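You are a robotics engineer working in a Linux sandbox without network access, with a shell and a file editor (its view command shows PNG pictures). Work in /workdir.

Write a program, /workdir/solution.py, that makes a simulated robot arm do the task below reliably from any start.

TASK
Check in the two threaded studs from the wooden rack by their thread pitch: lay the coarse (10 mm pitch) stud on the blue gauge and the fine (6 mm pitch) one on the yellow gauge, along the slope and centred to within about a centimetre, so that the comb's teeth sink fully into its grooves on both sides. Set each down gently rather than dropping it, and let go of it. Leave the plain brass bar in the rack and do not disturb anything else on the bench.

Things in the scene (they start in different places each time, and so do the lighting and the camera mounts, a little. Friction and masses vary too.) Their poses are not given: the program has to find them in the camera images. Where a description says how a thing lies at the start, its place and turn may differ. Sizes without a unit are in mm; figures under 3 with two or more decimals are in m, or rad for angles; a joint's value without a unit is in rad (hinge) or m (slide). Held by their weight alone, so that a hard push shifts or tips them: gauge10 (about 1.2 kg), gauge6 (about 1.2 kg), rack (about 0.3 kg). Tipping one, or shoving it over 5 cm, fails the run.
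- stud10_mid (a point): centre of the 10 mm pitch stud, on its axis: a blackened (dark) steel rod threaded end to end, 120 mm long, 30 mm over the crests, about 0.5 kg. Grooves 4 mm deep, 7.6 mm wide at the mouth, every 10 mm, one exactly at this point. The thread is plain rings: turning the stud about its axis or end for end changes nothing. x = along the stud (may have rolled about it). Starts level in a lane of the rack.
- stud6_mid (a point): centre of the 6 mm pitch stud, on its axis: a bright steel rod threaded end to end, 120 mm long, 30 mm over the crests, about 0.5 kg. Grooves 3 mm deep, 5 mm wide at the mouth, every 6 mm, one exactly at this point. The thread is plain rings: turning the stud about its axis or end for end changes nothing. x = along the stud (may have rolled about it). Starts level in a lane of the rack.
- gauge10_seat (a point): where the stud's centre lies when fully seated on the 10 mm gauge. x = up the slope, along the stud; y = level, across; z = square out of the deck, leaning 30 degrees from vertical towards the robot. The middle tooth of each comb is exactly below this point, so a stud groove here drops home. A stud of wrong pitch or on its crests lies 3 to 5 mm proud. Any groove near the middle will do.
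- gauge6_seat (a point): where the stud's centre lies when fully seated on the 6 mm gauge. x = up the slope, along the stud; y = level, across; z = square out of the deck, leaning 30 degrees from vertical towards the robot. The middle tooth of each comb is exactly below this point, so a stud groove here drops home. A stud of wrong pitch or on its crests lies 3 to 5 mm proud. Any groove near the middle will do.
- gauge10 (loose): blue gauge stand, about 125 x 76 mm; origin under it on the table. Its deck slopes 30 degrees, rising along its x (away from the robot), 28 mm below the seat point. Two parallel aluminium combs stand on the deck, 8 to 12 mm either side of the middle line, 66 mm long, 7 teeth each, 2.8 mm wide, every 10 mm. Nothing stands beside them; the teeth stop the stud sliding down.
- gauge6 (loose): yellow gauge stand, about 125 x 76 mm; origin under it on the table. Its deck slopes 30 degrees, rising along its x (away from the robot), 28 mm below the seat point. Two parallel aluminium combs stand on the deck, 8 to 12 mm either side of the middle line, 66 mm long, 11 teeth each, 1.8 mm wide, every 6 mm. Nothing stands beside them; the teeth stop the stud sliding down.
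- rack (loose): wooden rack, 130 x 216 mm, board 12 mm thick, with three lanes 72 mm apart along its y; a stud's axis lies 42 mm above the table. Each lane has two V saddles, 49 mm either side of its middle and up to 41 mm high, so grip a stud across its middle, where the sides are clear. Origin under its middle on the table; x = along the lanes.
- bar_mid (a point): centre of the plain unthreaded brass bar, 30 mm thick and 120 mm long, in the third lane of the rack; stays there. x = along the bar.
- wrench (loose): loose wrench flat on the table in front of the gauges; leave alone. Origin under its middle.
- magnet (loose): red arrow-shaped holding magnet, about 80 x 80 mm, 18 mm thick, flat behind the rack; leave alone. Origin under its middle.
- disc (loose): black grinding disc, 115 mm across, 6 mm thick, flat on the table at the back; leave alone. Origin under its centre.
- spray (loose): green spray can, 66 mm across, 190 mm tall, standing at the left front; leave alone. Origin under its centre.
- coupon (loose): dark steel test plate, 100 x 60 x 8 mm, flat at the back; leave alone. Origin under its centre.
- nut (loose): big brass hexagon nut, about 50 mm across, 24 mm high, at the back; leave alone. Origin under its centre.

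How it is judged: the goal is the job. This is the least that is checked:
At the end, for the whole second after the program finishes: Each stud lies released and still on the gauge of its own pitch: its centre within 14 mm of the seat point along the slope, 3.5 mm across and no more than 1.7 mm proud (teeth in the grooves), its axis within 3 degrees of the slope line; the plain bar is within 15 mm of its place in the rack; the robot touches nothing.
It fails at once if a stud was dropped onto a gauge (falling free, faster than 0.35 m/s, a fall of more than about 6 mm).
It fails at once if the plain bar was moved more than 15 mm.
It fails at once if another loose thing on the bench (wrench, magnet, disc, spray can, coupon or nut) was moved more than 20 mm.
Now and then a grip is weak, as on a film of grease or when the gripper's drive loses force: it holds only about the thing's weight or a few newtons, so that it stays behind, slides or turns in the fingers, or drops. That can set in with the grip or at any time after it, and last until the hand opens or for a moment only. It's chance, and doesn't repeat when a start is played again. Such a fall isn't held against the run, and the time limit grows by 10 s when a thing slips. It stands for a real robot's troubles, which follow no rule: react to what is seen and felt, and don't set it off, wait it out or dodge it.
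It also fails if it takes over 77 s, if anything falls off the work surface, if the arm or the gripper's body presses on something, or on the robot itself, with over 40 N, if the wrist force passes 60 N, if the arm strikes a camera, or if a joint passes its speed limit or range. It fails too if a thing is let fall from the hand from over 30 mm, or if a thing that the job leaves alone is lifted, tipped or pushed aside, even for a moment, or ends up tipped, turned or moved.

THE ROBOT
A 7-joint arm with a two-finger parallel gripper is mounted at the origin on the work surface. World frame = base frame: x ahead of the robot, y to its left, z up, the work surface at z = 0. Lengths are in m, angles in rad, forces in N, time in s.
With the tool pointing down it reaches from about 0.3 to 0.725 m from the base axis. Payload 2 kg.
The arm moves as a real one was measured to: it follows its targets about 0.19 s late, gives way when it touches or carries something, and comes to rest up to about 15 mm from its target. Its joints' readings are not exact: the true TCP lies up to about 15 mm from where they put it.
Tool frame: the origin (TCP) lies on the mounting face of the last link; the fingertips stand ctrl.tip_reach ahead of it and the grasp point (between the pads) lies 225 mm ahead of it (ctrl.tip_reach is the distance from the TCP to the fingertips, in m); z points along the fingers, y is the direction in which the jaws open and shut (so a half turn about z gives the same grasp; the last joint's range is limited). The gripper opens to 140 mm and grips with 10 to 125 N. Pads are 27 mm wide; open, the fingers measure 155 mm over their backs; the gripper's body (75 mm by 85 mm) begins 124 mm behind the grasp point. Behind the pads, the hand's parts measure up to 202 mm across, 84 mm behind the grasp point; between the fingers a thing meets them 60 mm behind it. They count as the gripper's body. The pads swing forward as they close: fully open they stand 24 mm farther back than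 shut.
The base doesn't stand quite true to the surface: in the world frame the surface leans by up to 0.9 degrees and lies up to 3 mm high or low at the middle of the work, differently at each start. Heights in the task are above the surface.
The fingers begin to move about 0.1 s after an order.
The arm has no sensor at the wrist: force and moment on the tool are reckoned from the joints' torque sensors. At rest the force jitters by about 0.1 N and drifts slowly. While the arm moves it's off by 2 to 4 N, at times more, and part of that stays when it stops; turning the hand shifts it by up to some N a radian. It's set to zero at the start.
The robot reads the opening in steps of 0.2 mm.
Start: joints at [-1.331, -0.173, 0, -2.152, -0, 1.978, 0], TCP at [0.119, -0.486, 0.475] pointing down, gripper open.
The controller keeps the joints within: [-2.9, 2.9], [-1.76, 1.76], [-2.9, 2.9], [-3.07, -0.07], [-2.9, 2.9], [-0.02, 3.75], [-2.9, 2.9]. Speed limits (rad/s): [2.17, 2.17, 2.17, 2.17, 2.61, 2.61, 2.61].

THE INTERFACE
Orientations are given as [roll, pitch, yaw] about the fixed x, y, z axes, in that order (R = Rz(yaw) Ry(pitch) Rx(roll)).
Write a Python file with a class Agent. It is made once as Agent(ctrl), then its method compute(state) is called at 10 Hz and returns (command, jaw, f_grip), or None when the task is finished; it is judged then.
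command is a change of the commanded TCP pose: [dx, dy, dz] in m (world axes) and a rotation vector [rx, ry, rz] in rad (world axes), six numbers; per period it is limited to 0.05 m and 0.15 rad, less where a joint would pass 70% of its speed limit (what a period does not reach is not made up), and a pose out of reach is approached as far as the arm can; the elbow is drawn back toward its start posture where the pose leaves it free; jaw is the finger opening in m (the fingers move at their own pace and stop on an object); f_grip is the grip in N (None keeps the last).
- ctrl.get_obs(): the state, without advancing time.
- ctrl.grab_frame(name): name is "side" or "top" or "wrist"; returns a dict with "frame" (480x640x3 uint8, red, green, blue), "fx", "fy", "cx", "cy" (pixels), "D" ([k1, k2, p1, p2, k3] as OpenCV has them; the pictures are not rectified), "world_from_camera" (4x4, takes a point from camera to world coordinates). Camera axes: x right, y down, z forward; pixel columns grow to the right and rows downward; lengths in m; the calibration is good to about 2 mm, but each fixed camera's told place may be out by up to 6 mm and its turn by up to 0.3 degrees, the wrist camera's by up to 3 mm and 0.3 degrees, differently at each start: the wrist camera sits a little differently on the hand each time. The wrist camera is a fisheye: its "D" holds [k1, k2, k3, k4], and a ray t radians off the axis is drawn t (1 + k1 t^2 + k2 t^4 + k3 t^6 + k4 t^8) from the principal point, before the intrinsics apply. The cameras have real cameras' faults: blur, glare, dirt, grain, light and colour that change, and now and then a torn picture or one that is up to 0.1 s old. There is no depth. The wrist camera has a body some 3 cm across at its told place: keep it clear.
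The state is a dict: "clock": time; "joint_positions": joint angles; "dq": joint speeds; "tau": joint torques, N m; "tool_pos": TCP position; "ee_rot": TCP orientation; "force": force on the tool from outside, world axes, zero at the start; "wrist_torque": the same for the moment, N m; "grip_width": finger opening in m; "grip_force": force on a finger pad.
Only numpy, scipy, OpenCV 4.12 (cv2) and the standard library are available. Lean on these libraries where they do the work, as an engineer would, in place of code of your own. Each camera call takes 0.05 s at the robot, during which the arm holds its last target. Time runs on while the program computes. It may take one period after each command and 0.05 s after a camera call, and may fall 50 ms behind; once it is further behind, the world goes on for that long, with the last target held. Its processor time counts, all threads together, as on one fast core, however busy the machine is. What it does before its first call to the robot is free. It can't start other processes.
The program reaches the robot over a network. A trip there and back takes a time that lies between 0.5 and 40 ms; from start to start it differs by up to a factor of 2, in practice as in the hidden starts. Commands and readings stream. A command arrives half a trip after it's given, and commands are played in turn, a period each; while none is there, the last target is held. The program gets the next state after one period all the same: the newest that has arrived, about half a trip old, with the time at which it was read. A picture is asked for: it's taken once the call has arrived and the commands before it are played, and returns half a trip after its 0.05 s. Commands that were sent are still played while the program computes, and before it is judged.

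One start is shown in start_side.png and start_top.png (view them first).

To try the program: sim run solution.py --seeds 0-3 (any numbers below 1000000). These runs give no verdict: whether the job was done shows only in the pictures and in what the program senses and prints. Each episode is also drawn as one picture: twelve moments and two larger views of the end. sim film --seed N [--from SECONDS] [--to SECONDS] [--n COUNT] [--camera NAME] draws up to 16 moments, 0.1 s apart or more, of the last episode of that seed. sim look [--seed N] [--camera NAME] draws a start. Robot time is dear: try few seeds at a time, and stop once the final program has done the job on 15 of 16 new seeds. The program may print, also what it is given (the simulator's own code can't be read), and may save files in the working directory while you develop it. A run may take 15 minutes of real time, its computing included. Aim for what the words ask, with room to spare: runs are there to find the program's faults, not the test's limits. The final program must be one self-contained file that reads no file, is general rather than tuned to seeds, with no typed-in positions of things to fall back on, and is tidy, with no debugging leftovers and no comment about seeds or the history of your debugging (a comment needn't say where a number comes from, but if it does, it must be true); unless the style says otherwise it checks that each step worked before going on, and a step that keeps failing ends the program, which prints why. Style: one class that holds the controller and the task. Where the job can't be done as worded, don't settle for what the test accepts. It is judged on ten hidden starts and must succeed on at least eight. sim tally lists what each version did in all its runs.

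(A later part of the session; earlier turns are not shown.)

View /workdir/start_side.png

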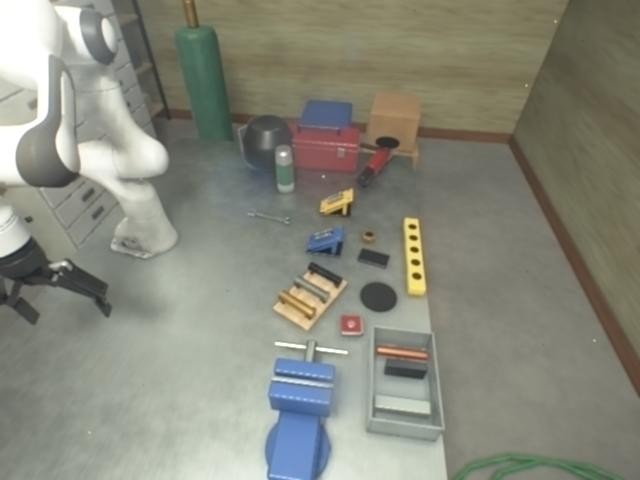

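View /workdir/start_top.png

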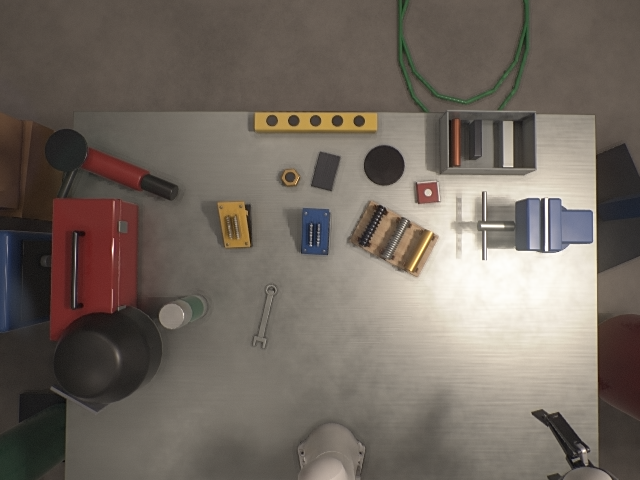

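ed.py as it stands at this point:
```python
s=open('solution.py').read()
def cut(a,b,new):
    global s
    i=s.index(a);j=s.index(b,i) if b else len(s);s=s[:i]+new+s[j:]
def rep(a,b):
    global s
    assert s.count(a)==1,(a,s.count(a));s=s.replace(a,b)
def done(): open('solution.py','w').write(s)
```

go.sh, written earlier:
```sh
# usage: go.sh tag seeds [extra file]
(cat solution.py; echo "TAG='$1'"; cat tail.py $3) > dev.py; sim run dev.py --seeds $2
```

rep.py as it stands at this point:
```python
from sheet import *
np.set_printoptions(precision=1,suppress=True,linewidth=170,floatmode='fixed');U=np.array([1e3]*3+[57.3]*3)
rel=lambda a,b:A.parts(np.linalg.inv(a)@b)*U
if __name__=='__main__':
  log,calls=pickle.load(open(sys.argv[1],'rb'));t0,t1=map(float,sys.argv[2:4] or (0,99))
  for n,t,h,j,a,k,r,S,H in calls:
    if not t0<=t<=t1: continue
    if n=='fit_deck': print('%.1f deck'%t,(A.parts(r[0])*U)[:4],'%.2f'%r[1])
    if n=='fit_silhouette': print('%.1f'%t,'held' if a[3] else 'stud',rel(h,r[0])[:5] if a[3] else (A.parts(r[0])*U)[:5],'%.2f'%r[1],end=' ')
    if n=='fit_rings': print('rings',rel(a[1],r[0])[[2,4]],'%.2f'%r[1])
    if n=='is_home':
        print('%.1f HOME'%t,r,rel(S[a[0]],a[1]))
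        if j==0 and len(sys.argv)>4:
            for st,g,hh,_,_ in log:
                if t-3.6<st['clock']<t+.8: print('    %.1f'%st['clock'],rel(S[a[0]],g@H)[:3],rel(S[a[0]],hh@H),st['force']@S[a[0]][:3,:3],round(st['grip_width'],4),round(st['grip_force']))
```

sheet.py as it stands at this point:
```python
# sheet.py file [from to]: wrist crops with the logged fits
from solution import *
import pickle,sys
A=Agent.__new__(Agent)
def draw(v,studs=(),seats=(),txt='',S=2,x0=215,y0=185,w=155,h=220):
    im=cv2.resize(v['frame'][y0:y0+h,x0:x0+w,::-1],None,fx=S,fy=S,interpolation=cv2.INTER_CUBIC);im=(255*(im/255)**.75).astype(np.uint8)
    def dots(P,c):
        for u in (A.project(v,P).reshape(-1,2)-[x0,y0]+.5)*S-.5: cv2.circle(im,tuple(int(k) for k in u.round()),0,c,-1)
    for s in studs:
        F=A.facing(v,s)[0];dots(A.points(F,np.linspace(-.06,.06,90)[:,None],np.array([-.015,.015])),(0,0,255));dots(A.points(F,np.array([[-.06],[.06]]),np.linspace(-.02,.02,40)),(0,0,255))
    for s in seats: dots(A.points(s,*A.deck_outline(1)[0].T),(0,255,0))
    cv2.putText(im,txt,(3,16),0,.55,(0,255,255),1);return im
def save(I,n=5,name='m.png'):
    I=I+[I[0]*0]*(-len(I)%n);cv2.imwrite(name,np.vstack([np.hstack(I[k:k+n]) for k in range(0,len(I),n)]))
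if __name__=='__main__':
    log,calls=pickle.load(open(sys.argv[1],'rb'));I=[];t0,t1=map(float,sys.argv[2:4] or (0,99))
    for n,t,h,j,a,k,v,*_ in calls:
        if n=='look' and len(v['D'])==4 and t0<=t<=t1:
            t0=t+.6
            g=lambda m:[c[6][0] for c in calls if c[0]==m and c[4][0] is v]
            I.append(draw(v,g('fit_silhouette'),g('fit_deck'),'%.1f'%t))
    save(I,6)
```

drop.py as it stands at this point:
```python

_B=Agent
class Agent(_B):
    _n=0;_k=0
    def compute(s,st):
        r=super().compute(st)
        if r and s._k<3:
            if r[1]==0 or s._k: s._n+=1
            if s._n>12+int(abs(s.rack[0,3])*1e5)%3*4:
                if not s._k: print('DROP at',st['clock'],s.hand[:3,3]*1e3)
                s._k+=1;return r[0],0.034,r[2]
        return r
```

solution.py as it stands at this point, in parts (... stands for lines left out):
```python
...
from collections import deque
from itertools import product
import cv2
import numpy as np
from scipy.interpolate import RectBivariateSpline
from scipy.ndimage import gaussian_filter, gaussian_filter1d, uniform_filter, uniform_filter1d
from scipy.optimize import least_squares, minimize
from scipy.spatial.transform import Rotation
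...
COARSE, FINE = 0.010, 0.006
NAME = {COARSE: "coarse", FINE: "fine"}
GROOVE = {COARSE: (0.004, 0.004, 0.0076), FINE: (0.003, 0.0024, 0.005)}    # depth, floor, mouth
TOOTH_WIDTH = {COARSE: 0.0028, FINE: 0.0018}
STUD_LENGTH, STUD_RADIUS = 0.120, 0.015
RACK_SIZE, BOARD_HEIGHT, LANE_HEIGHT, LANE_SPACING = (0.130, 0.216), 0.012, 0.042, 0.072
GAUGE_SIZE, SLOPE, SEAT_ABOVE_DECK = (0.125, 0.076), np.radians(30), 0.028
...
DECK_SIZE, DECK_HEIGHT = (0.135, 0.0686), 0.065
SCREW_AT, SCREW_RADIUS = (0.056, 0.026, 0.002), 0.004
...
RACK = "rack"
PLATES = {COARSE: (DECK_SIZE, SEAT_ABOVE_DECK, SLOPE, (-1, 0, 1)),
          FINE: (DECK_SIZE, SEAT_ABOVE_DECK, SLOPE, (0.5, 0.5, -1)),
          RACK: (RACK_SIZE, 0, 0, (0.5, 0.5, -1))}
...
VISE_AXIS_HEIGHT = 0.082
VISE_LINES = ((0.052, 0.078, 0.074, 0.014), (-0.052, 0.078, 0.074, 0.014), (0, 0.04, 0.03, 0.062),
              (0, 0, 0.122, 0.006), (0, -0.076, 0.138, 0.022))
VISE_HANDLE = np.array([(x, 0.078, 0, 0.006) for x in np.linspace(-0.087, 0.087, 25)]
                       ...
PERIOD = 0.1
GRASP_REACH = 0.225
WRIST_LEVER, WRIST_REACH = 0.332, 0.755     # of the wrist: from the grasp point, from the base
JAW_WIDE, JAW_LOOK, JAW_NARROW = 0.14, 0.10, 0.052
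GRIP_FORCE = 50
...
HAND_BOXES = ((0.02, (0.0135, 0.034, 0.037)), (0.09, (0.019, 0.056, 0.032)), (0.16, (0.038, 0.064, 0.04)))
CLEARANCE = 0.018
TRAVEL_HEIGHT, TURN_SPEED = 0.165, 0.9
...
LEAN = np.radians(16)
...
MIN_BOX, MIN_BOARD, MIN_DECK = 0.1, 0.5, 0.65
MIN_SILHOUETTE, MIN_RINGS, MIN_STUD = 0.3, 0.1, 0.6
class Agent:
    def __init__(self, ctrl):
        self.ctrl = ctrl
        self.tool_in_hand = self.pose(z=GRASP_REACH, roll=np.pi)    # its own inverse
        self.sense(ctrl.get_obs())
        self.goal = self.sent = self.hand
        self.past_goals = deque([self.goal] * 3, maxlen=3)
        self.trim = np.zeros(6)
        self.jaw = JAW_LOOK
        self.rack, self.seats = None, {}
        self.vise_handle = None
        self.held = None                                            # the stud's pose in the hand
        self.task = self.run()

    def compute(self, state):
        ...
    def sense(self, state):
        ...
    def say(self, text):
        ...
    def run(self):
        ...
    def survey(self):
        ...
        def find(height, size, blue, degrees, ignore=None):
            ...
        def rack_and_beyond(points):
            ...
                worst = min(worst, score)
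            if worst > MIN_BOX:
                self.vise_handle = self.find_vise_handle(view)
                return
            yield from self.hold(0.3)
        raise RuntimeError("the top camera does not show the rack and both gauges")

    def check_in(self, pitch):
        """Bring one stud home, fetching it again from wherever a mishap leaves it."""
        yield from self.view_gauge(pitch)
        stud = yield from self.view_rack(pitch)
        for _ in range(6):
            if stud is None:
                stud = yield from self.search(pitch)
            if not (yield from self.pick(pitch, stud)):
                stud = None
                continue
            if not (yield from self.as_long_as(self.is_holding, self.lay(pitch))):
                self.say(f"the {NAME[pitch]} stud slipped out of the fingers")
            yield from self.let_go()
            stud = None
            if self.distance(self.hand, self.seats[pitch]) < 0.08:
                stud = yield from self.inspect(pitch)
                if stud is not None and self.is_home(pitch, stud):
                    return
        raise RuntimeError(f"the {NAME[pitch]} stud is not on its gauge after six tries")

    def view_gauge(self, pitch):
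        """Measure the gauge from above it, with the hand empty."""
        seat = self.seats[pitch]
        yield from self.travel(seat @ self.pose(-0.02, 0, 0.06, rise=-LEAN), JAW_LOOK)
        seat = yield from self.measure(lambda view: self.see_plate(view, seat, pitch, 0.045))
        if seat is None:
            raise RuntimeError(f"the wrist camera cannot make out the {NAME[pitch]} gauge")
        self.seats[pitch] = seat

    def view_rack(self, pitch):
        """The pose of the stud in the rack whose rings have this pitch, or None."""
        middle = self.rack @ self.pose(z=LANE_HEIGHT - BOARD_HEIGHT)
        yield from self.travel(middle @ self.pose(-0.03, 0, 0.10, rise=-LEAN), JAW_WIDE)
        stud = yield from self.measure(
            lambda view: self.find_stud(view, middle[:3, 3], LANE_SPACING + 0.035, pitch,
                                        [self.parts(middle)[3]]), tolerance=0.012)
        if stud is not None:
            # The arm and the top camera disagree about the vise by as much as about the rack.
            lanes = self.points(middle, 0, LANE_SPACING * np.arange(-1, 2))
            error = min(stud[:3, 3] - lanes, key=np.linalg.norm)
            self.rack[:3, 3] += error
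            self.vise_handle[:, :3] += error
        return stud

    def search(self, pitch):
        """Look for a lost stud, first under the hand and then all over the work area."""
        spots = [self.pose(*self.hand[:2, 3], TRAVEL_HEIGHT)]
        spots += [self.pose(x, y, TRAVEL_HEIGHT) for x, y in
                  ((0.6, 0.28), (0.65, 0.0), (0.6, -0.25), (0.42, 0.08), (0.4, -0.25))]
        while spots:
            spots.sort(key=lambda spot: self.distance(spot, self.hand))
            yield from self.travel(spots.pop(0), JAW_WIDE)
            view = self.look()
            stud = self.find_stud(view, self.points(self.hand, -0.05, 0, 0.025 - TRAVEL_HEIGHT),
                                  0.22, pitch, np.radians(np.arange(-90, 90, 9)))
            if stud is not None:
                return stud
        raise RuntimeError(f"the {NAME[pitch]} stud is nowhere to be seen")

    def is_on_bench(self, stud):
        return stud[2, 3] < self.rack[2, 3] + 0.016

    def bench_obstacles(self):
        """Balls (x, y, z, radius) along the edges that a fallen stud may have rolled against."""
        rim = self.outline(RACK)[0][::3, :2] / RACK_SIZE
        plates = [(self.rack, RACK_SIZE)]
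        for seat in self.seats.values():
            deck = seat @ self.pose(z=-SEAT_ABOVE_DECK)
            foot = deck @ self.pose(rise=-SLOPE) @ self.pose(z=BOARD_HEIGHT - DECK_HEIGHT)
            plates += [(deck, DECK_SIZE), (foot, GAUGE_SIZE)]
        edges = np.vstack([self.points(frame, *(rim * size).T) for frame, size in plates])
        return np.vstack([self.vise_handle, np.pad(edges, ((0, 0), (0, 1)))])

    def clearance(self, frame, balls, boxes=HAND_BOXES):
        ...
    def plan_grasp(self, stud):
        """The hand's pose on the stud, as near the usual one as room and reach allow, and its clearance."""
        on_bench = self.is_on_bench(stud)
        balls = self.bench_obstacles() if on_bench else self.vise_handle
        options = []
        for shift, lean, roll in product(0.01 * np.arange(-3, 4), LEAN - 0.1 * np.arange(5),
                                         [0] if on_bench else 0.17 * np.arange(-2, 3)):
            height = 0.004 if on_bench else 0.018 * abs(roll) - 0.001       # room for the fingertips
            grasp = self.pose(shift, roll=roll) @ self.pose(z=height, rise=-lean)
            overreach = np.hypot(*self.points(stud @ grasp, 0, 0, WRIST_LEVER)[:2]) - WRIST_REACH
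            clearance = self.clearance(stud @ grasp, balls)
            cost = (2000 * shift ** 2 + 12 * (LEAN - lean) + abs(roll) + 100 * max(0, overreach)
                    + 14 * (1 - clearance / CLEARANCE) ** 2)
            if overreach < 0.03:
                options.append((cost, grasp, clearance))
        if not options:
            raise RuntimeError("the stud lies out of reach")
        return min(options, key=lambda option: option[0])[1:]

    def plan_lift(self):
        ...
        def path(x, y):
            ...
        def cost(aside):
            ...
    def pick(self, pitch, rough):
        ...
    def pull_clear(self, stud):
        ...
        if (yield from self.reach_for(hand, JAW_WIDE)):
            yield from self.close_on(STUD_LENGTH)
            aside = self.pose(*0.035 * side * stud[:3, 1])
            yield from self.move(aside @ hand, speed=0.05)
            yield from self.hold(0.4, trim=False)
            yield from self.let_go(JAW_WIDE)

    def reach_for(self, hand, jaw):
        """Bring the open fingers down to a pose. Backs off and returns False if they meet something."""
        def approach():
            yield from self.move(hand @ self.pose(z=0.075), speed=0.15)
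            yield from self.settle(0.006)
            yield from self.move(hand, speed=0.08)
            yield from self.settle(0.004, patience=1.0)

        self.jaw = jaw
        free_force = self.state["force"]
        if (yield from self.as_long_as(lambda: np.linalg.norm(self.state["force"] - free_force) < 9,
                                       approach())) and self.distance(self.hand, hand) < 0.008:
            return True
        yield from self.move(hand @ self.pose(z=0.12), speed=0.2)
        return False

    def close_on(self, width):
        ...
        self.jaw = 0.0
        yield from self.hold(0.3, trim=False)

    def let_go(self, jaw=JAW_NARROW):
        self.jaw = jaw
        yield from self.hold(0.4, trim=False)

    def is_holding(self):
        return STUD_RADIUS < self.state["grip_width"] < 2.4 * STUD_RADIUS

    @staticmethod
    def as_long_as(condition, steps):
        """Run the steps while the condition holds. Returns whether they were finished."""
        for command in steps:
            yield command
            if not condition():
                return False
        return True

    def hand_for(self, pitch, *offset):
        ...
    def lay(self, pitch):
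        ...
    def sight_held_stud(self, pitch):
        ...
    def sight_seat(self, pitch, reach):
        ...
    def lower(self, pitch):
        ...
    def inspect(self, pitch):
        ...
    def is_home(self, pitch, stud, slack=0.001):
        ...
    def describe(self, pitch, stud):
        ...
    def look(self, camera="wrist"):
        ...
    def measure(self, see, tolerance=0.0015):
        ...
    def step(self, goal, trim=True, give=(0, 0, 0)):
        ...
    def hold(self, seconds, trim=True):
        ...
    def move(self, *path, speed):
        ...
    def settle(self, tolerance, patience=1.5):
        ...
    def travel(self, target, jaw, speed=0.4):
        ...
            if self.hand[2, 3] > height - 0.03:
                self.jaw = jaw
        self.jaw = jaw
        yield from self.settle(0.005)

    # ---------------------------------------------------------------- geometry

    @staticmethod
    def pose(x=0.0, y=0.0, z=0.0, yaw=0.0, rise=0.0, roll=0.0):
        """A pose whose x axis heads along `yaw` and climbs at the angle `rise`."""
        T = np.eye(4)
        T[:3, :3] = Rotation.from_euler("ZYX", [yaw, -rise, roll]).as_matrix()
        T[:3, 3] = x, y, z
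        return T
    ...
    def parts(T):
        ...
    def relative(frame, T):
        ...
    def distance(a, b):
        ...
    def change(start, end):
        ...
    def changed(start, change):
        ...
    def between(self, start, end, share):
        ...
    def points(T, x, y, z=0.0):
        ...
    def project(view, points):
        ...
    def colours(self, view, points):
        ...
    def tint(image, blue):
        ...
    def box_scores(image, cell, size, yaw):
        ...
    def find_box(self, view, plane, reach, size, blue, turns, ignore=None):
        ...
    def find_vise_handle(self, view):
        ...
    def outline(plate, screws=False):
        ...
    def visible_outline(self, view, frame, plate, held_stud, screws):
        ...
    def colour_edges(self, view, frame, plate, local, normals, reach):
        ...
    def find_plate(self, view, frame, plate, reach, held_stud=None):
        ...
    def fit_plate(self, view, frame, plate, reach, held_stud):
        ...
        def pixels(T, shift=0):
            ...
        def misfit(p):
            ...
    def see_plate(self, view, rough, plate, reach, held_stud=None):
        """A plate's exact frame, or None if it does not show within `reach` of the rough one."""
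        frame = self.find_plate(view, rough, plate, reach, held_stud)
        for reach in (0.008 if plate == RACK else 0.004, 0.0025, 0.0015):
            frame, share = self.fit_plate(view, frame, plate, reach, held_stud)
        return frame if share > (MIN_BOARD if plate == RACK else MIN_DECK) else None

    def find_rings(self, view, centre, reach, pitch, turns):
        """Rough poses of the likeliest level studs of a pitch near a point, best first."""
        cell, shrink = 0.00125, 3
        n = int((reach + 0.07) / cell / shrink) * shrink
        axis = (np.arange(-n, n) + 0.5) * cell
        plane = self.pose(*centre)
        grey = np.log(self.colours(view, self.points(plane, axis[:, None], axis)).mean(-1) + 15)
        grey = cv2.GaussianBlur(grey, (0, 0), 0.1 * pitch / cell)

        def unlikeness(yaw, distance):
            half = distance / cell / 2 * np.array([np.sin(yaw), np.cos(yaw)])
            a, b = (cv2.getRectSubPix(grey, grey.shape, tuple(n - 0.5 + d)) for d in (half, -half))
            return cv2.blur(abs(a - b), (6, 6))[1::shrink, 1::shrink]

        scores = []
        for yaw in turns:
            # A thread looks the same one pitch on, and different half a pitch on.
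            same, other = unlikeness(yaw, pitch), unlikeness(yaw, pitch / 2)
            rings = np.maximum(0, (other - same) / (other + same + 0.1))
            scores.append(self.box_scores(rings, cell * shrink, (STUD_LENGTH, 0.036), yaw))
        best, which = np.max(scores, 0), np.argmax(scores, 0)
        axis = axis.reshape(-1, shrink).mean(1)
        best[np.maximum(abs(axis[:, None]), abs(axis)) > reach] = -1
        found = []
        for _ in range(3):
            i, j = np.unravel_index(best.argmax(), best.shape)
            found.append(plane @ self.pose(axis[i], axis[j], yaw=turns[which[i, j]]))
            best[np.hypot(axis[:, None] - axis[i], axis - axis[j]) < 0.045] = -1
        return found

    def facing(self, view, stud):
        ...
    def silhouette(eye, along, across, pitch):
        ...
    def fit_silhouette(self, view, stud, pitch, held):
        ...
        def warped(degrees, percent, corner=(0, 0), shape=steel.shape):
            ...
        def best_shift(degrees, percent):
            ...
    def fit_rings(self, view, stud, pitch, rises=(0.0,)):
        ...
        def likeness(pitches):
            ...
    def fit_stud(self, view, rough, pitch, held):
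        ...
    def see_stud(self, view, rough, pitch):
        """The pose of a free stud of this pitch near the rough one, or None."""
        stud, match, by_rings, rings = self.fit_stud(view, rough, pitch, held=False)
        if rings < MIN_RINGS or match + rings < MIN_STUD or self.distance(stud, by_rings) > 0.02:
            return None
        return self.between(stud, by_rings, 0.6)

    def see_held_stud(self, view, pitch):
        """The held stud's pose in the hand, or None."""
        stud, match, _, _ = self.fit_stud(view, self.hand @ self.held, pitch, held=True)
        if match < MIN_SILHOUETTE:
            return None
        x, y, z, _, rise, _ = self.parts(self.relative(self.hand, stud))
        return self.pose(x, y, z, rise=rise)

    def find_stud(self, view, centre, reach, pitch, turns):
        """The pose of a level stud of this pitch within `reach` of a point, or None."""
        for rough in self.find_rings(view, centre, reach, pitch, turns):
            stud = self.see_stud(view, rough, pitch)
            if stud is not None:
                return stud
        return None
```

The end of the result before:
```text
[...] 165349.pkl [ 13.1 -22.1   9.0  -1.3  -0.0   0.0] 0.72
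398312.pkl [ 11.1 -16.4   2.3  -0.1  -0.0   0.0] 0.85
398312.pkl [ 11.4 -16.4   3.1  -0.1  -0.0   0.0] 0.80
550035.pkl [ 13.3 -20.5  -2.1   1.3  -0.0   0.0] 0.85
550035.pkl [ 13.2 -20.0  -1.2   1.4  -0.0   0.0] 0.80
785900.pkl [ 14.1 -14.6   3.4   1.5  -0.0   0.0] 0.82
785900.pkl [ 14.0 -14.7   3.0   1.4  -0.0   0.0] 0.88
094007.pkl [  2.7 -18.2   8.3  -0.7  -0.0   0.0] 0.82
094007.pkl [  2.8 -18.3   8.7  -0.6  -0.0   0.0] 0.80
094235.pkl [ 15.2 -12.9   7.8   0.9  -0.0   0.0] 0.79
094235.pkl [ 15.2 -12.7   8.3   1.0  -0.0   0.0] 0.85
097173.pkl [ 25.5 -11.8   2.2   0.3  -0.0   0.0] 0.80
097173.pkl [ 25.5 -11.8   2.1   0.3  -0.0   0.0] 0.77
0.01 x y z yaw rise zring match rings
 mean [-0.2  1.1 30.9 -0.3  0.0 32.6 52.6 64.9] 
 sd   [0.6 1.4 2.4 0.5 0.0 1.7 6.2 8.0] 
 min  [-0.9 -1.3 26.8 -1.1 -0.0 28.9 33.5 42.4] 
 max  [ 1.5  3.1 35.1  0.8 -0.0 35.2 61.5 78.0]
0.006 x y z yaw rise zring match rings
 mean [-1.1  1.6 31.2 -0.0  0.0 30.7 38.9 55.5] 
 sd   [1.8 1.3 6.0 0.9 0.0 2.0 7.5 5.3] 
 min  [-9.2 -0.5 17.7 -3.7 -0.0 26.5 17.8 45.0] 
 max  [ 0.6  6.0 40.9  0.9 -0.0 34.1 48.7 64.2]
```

```bash
cd /workdir; python3 - <<'E'
from ed import *
rep("        self.vise_handle = None\n","        self.vise_handle = None\n        self.lane = None                                            # which one the stud came from\n")
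cut("    def check_in(","    def view_gauge(",'''    def check_in(self, pitch):
        """Bring one stud home, fetching it again from wherever a mishap leaves it."""
        yield from self.view_gauge(pitch)
        yield from self.view_rack(pitch)
        stud = self.lanes()[self.lane]                              # where it should be, if known
        for _ in range(8):
            if stud is None:
                stud = yield from self.search(pitch)
            stud = yield from self.view_stud(pitch, stud)
            if stud is None:
                self.say(f"the {NAME[pitch]} stud is not lying where it was expected")
                continue
            if not (yield from self.grip(stud)):
                self.say(f"there is no room for the fingers beside the {NAME[pitch]} stud")
                stud = (yield from self.return_to_lane(stud)) if self.lies_low(stud) else None
                continue
            if not (yield from self.as_long_as(self.is_holding, self.lay(pitch))):
                self.say(f"the {NAME[pitch]} stud slipped out of the fingers")
            yield from self.let_go()
            if self.distance(self.hand, self.seats[pitch]) < 0.08:
                stud = yield from self.inspect(pitch)
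                if stud is not None and self.is_home(pitch, stud):
                    return
            elif np.linalg.norm(self.change(self.hand, stud)[:2]) > 0.025:
                stud = None
        raise RuntimeError(f"the {NAME[pitch]} stud is not on its gauge after eight tries")

''')
cut("    def view_rack(","    def search(",'''    def view_rack(self, pitch):
        """Measure the rack from above it, and find the lane that holds rings of this pitch."""
        yield from self.travel(self.rack @ self.pose(-0.03, 0, 0.13, rise=-LEAN), JAW_WIDE)
        rack = yield from self.measure(lambda view: self.see_plate(view, self.rack, RACK, 0.04), 0.002)
        if rack is None:
            raise RuntimeError("the wrist camera cannot make out the rack")
        # The arm and the top camera disagree about the vise by as much as about the rack.
        self.vise_handle[:, :3] += self.change(self.rack, rack)[:3]
        self.rack = rack
        for _ in range(5):
            view = self.look()
            fits = [(lane, *self.fit_rings(view, lane, pitch)) for lane in self.lanes()]
            scores = [rings * (self.distance(lane, stud) < 0.015) for lane, stud, rings in fits]
            if max(scores) > MIN_RINGS:
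                self.lane = np.argmax(scores)
                return
            yield from self.move(self.goal @ self.pose(0.008), speed=0.1)
            yield from self.settle(0.005)
        raise RuntimeError(f"no lane of the rack shows a {NAME[pitch]} thread")

    def lanes(self):
        return [self.rack @ self.pose(0, n * LANE_SPACING, LANE_HEIGHT - BOARD_HEIGHT) for n in (-1, 0, 1)]

    def view_stud(self, pitch, rough):
        """Measure a stud from just above it, with the hand turned as for the grip. None if it is gone."""
        grasp, _ = self.plan_grasp(rough)
        yield from self.travel(rough @ grasp @ self.pose(-0.055, 0, 0.085), JAW_LOOK)
        return (yield from self.measure(
            lambda view: self.snap_to_lane(self.see_stud(view, rough, pitch)), 0.003))

    def snap_to_lane(self, stud):
        """A stud that lies in a lane has the rack's direction and height, which are seen better."""
        for lane in self.lanes() if stud is not None else ():
            x, y, z, yaw, rise, _ = self.parts(self.relative(lane, stud))
            if abs(x) < 0.012 and abs(y) < 0.008 and abs(z) < 0.009 and max(abs(yaw), abs(rise)) < 0.1:
                return lane @ self.pose(x, y)
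        return stud

''')
cut("    def is_on_bench(","    def bench_obstacles(",'''    def lies_low(self, stud):
        """Whether a stud lies flat on the bench or the rack's board, with no room beneath it."""
        return stud[2, 3] < self.rack[2, 3] + 1.5 * STUD_RADIUS

''')
rep("        on_bench = self.is_on_bench(stud)\n        balls = self.bench_obstacles() if on_bench","        low = self.lies_low(stud)\n        balls = self.bench_obstacles() if low")
rep("[0] if on_bench","[0] if low");rep("0.004 if on_bench","0.004 if low")
rep("        return np.vstack([self.vise_handle, np.pad(edges, ((0, 0), (0, 1)))])",'''        rods = np.vstack([self.points(lane, np.linspace(-0.048, 0.048, 13), 0)
                          for n, lane in enumerate(self.lanes()) if n != self.lane])
        return np.vstack([self.vise_handle, np.insert(edges, 3, 0, 1), np.insert(rods, 3, STUD_RADIUS, 1)])''')
rep("along the edges that a fallen","that outline what a fallen")
cut("    def pick(","    def reach_for(",'''    def grip(self, stud):
        """Close the fingers across the stud's middle. Returns False if they cannot get there."""
        grasp, clearance = self.plan_grasp(stud)
        if self.lies_low(stud) and clearance < 0:
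            return False
        if not (yield from self.reach_for(stud @ grasp, JAW_NARROW)):
            return False
        x, _, z, _, rise, _ = self.parts(self.relative(self.hand, stud))
        self.held = self.pose(x, 0, z, rise=rise)
        yield from self.close_on(2 * STUD_RADIUS)
        return True

    def return_to_lane(self, stud):
        """Take a cornered stud by its ends and put it back in its lane. Returns that, or None."""
        def by_ends(T, quarter_turn):
            return T @ self.pose(z=-0.006, yaw=quarter_turn)

        def carry():
            yield from self.travel(down @ self.pose(z=0.075), self.jaw, speed=0.3)
            yield from self.move(down @ self.pose(z=0.012), speed=0.1)
            yield from self.settle(0.005)
            free_force = self.state["force"][2]
            yield from self.as_long_as(lambda: self.state["force"][2] - free_force < 4.5,
                                       self.move(down @ self.pose(z=-0.018), speed=0.03))

        lane = self.lanes()[self.lane]
        turn = -np.copysign(np.pi / 2, self.parts(stud)[3] + self.parts(lane)[3])
        up, down = by_ends(stud, turn), by_ends(lane, turn)
        yield from self.travel(up @ self.pose(z=0.11), JAW_WIDE)
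        if not (yield from self.reach_for(up, JAW_WIDE)):
            return None
        yield from self.close_on(STUD_LENGTH)
        carried = yield from self.as_long_as(lambda: self.is_holding(STUD_LENGTH), carry())
        yield from self.let_go(JAW_WIDE)
        return lane if carried else None

''')
cut("    def is_holding(","    @staticmethod\n    def as_long_as",'''    def is_holding(self, width=2 * STUD_RADIUS):
        return -0.012 < self.state["grip_width"] - width < 0.006

''')
rep('''        for command in steps:
            yield command
            if not condition():''','''        for command in steps:
            yield command
            if not condition():''')
rep("by_rings, 0.6)","by_rings, 0.7)")
rep('''            stud = self.see_stud(view, rough, pitch)
            if stud is not None:
                return stud
        return None''','''            stud = self.see_stud(view, self.fit_rings(view, rough, pitch)[0], pitch)
            if stud is not None:
                return stud
        return None''')
rep("def find_stud(self, view, centre, reach, pitch, turns):","def find_stud(self, view, centre, reach, pitch):")
rep("self.find_rings(view, centre, reach, pitch, turns)","self.find_rings(view, centre, reach, pitch)")
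rep("def find_rings(self, view, centre, reach, pitch, turns):","def find_rings(self, view, centre, reach, pitch):")
rep("        cell, shrink = 0.00125, 3\n","        cell, shrink, turns = 0.00125, 3, np.radians(np.arange(-90, 90, 9))\n")
rep('''            view = self.look()
            stud = self.find_stud(view, self.points(self.hand, -0.05, 0, 0.025 - TRAVEL_HEIGHT),
                                  0.22, pitch, np.radians(np.arange(-90, 90, 9)))
''','''            below = self.points(self.hand, -0.05, 0, 0.025 - TRAVEL_HEIGHT)
            stud = self.find_stud(self.look(), below, 0.22, pitch)
''')
rep('''        def by_ends(T, quarter_turn):
            return T @ self.pose(z=-0.006, yaw=quarter_turn)

''','')
rep("        up, down = by_ends(stud, turn), by_ends(lane, turn)\n","        up, down = (T @ self.pose(z=-0.006, yaw=turn) for T in (stud, lane))\n")
done()
t=open('tail.py').read().replace("'fit_deck'","'fit_plate'");open('tail.py','w').write(t)
t=open('rep.py').read().replace("n=='fit_deck'","n=='fit_plate' and a[3]<.002").replace("if n=='fit_rings':","if n=='fit_rings' and len(a)<4:");open('rep.py','w').write(t)
t=open('sheet.py').read().replace("A.deck_outline(1)","A.outline(FINE,1)").replace("g('fit_deck')","g('fit_plate')[-1:]");open('sheet.py','w').write(t)
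E
rm d/r_[def]_*; bash go.sh g 13-13 drop.py; sed -i 's/12+int(abs(s.rack\[0,3\])\*1e5)%3\*4/16+int(abs(s.rack[0,3])*1e5)%4*12/' drop.py;  bash go.sh g 19-22 drop.py
```

```text
seed 13: ran (67.01 s, 0.28 s of it while the program computed)
  peaks (forces smoothed over 0.04 s; joint_speed as a share of its limit): {'wrist_N': 8.21, 'joint_speed': 0.65}
  printed:
    DROP at 15.3833 [547.2 -34.5 153.8]
     15.9 s: the coarse stud slipped out of the fingers
     32.5 s: the coarse stud has not sunk in: -0.4 mm along, -0.6 mm across, -9.8 mm above and -0.0 degrees off the seat
     43.8 s: the coarse stud lies -1.9 mm along, -1.3 mm across, -1.8 mm above and -0.1 degrees off the seat
     65.7 s: the fine stud lies -1.9 mm along, -0.7 mm across, -2.1 mm above and -0.1 degrees off the seat
     65.7 s: both studs are checked in
    d/r_g_1799221075436628.pkl
seed 13 drawn, picture: /workdir/pics/film_21_13.png
1 run
seed 19: ran (71.09 s, 0.32 s of it while the program computed)
  peaks (forces smoothed over 0.04 s; joint_speed as a share of its limit): {'wrist_N': 9.04, 'joint_speed': 0.62}
  printed:
    DROP at 15.5833 [485.5 253.6 157.7]
     16.1 s: the coarse stud slipped out of the fingers
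     40.2 s: the coarse stud lies -2.0 mm along, -1.4 mm across, -1.6 mm above and -0.0 degrees off the seat
     52.3 s: the fine stud slipped out of the fingers
     69.8 s: the fine stud lies -1.8 mm along, 0.7 mm across, -2.9 mm above and -0.0 degrees off the seat
     69.8 s: both studs are checked in
    d/r_g_1799221326536568.pkl
seed 20: ran (45.79 s, 0.13 s of it while the program computed)
  peaks (forces smoothed over 0.04 s; joint_speed as a share of its limit): {'wrist_N': 7.34, 'joint_speed': 0.61}
  printed:
    DROP at 16.9583 [593.7 346.1 133.9]
     17.5 s: the coarse stud slipped out of the fingers
     20.1 s: the coarse stud lies 7.5 mm along, 0.3 mm across, -1.3 mm above and -0.1 degrees off the seat
     44.5 s: the fine stud lies -1.6 mm along, 1.6 mm across, -2.0 mm above and 0.0 degrees off the seat
     44.5 s: both studs are checked in
    d/r_g_1799221326509221.pkl
seed 21: ran (62.58 s, 0.37 s of it while the program computed)
  peaks (forces smoothed over 0.04 s; joint_speed as a share of its limit): {'wrist_N': 8.27, 'joint_speed': 0.47}
  printed:
    DROP at 16.5167 [478.0 -69.6 151.1]
     17.0 s: the fine stud slipped out of the fingers
     36.2 s: the fine stud lies -1.3 mm along, -0.6 mm across, -0.3 mm above and -0.4 degrees off the seat
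     61.3 s: the coarse stud lies -2.0 mm along, -0.3 mm across, -2.0 mm above and 0.3 degrees off the seat
     61.3 s: both studs are checked in
    d/r_g_1799221326256240.pkl
seed 22: stopped at 35.71 s: the program stopped with an error, or used up its computing time (35.71 s, 0.22 s of it while the program computed)
  peaks (forces smoothed over 0.04 s; joint_speed as a share of its limit): {'wrist_N': 10.13, 'joint_speed': 0.58}
  printed:
    Traceback (most recent call last):
      File "/workdir/dev.py", line 920, in compute
        r=super().compute(st)
      File "/workdir/dev.py", line 903, in compute
        r=super().compute(st);s._log.append((st,s.goal,s.hand,s.sent,s.jaw))
      File "/workdir/dev.py", line 82, in compute
        return next(self.task, None)
      File "/workdir/dev.py", line 101, in run
        yield from self.check_in(pitch)
      File "/workdir/dev.py", line 147, in check_in
        if not (yield from self.as_long_as(self.is_holding, self.lay(pitch))):
                ^^^^^^^^^^^^^^^^^^^^^^^^^^^^^^^^^^^^^^^^^^^^^^^^^^^^^^^^^^^^
      File "/workdir/dev.py", line 343, in as_long_as
        for command in steps:
                       ^^^^^
      File "/workdir/dev.py", line 363, in lay
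        if not (yield from self.sight_seat(pitch, 0.02)):
                ^^^^^^^^^^^^^^^^^^^^^^^^^^^^^^^^^^^^^^^
      File "/workdir/dev.py", line 385, in sight_seat
        seat = yield from self.measure(
               ^^^^^^^^^^^^^^^^^^^^^^^^
      File "/workdir/dev.py", line 447, in measure
        pose = see(self.look())
      File "/workdir/dev.py", line 386, in <lambda>
        lambda view: self.see_plate(view, self.seats[pitch], pitch, reach, self.hand @ self.held))
                     ~~~~~~~~~~~~~~^^^^^^^^^^^^^^^^^^^^^^^^^^^^^^^^^^^^^^^^^^^^^^^^^^^^^^^^^^^^^^
      File "/workdir/dev.py", line 720, in see_plate
        frame = self.find_plate(view, rough, plate, reach, held_stud)
      File "/workdir/dev.py", line 683, in find_plate
        steps, edges = self.colour_edges(view, frame, plate, local, normals, reach + 0.008)
                       ~~~~~~~~~~~~~~~~~^^^^^^^^^^^^^^^^^^^^^^^^^^^^^^^^^^^^^^^^^^^^^^^^^^^
      File "/workdir/dev.py", line 674, in colour_edges
        strips = self.colours(view, self.points(frame, *np.moveaxis(strips, -1, 0)))
      File "/workdir/dev.py", line 586, in colours
        return cv2.remap(view["frame"].astype(np.float32), pixels, None, cv2.INTER_CUBIC,
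               ~~~~~~~~~^^^^^^^^^^^^^^^^^^^^^^^^^^^^^^^^^^^^^^^^^^^^^^^^^^^^^^^^^^^^^^^^^
    cv2.error: OpenCV(4.12.0) /io/opencv/modules/imgproc/src/imgwarp.cpp:1703: error: (-215:Assertion failed) !_map1.empty() in function 'remap'
    
    DROP at 18.6667 [647.1 336.5 113.9]
     19.9 s: the coarse stud has not sunk in: 12.9 mm along, 0.6 mm across, 31.3 mm above and -0.3 degrees off the seat
     32.4 s: the coarse stud has not sunk in: -6.7 mm along, -0.6 mm across, 10.6 mm above and 0.0 degrees off the seat
    d/r_g_1799221326433905.pkl
seed 19 drawn, picture: /workdir/pics/film_25_19.png
seed 20 drawn, picture: /workdir/pics/film_25_20.png
seed 21 drawn, picture: /workdir/pics/film_25_21.png
seed 22 drawn, picture: /workdir/pics/film_25_22.png
4 run
```

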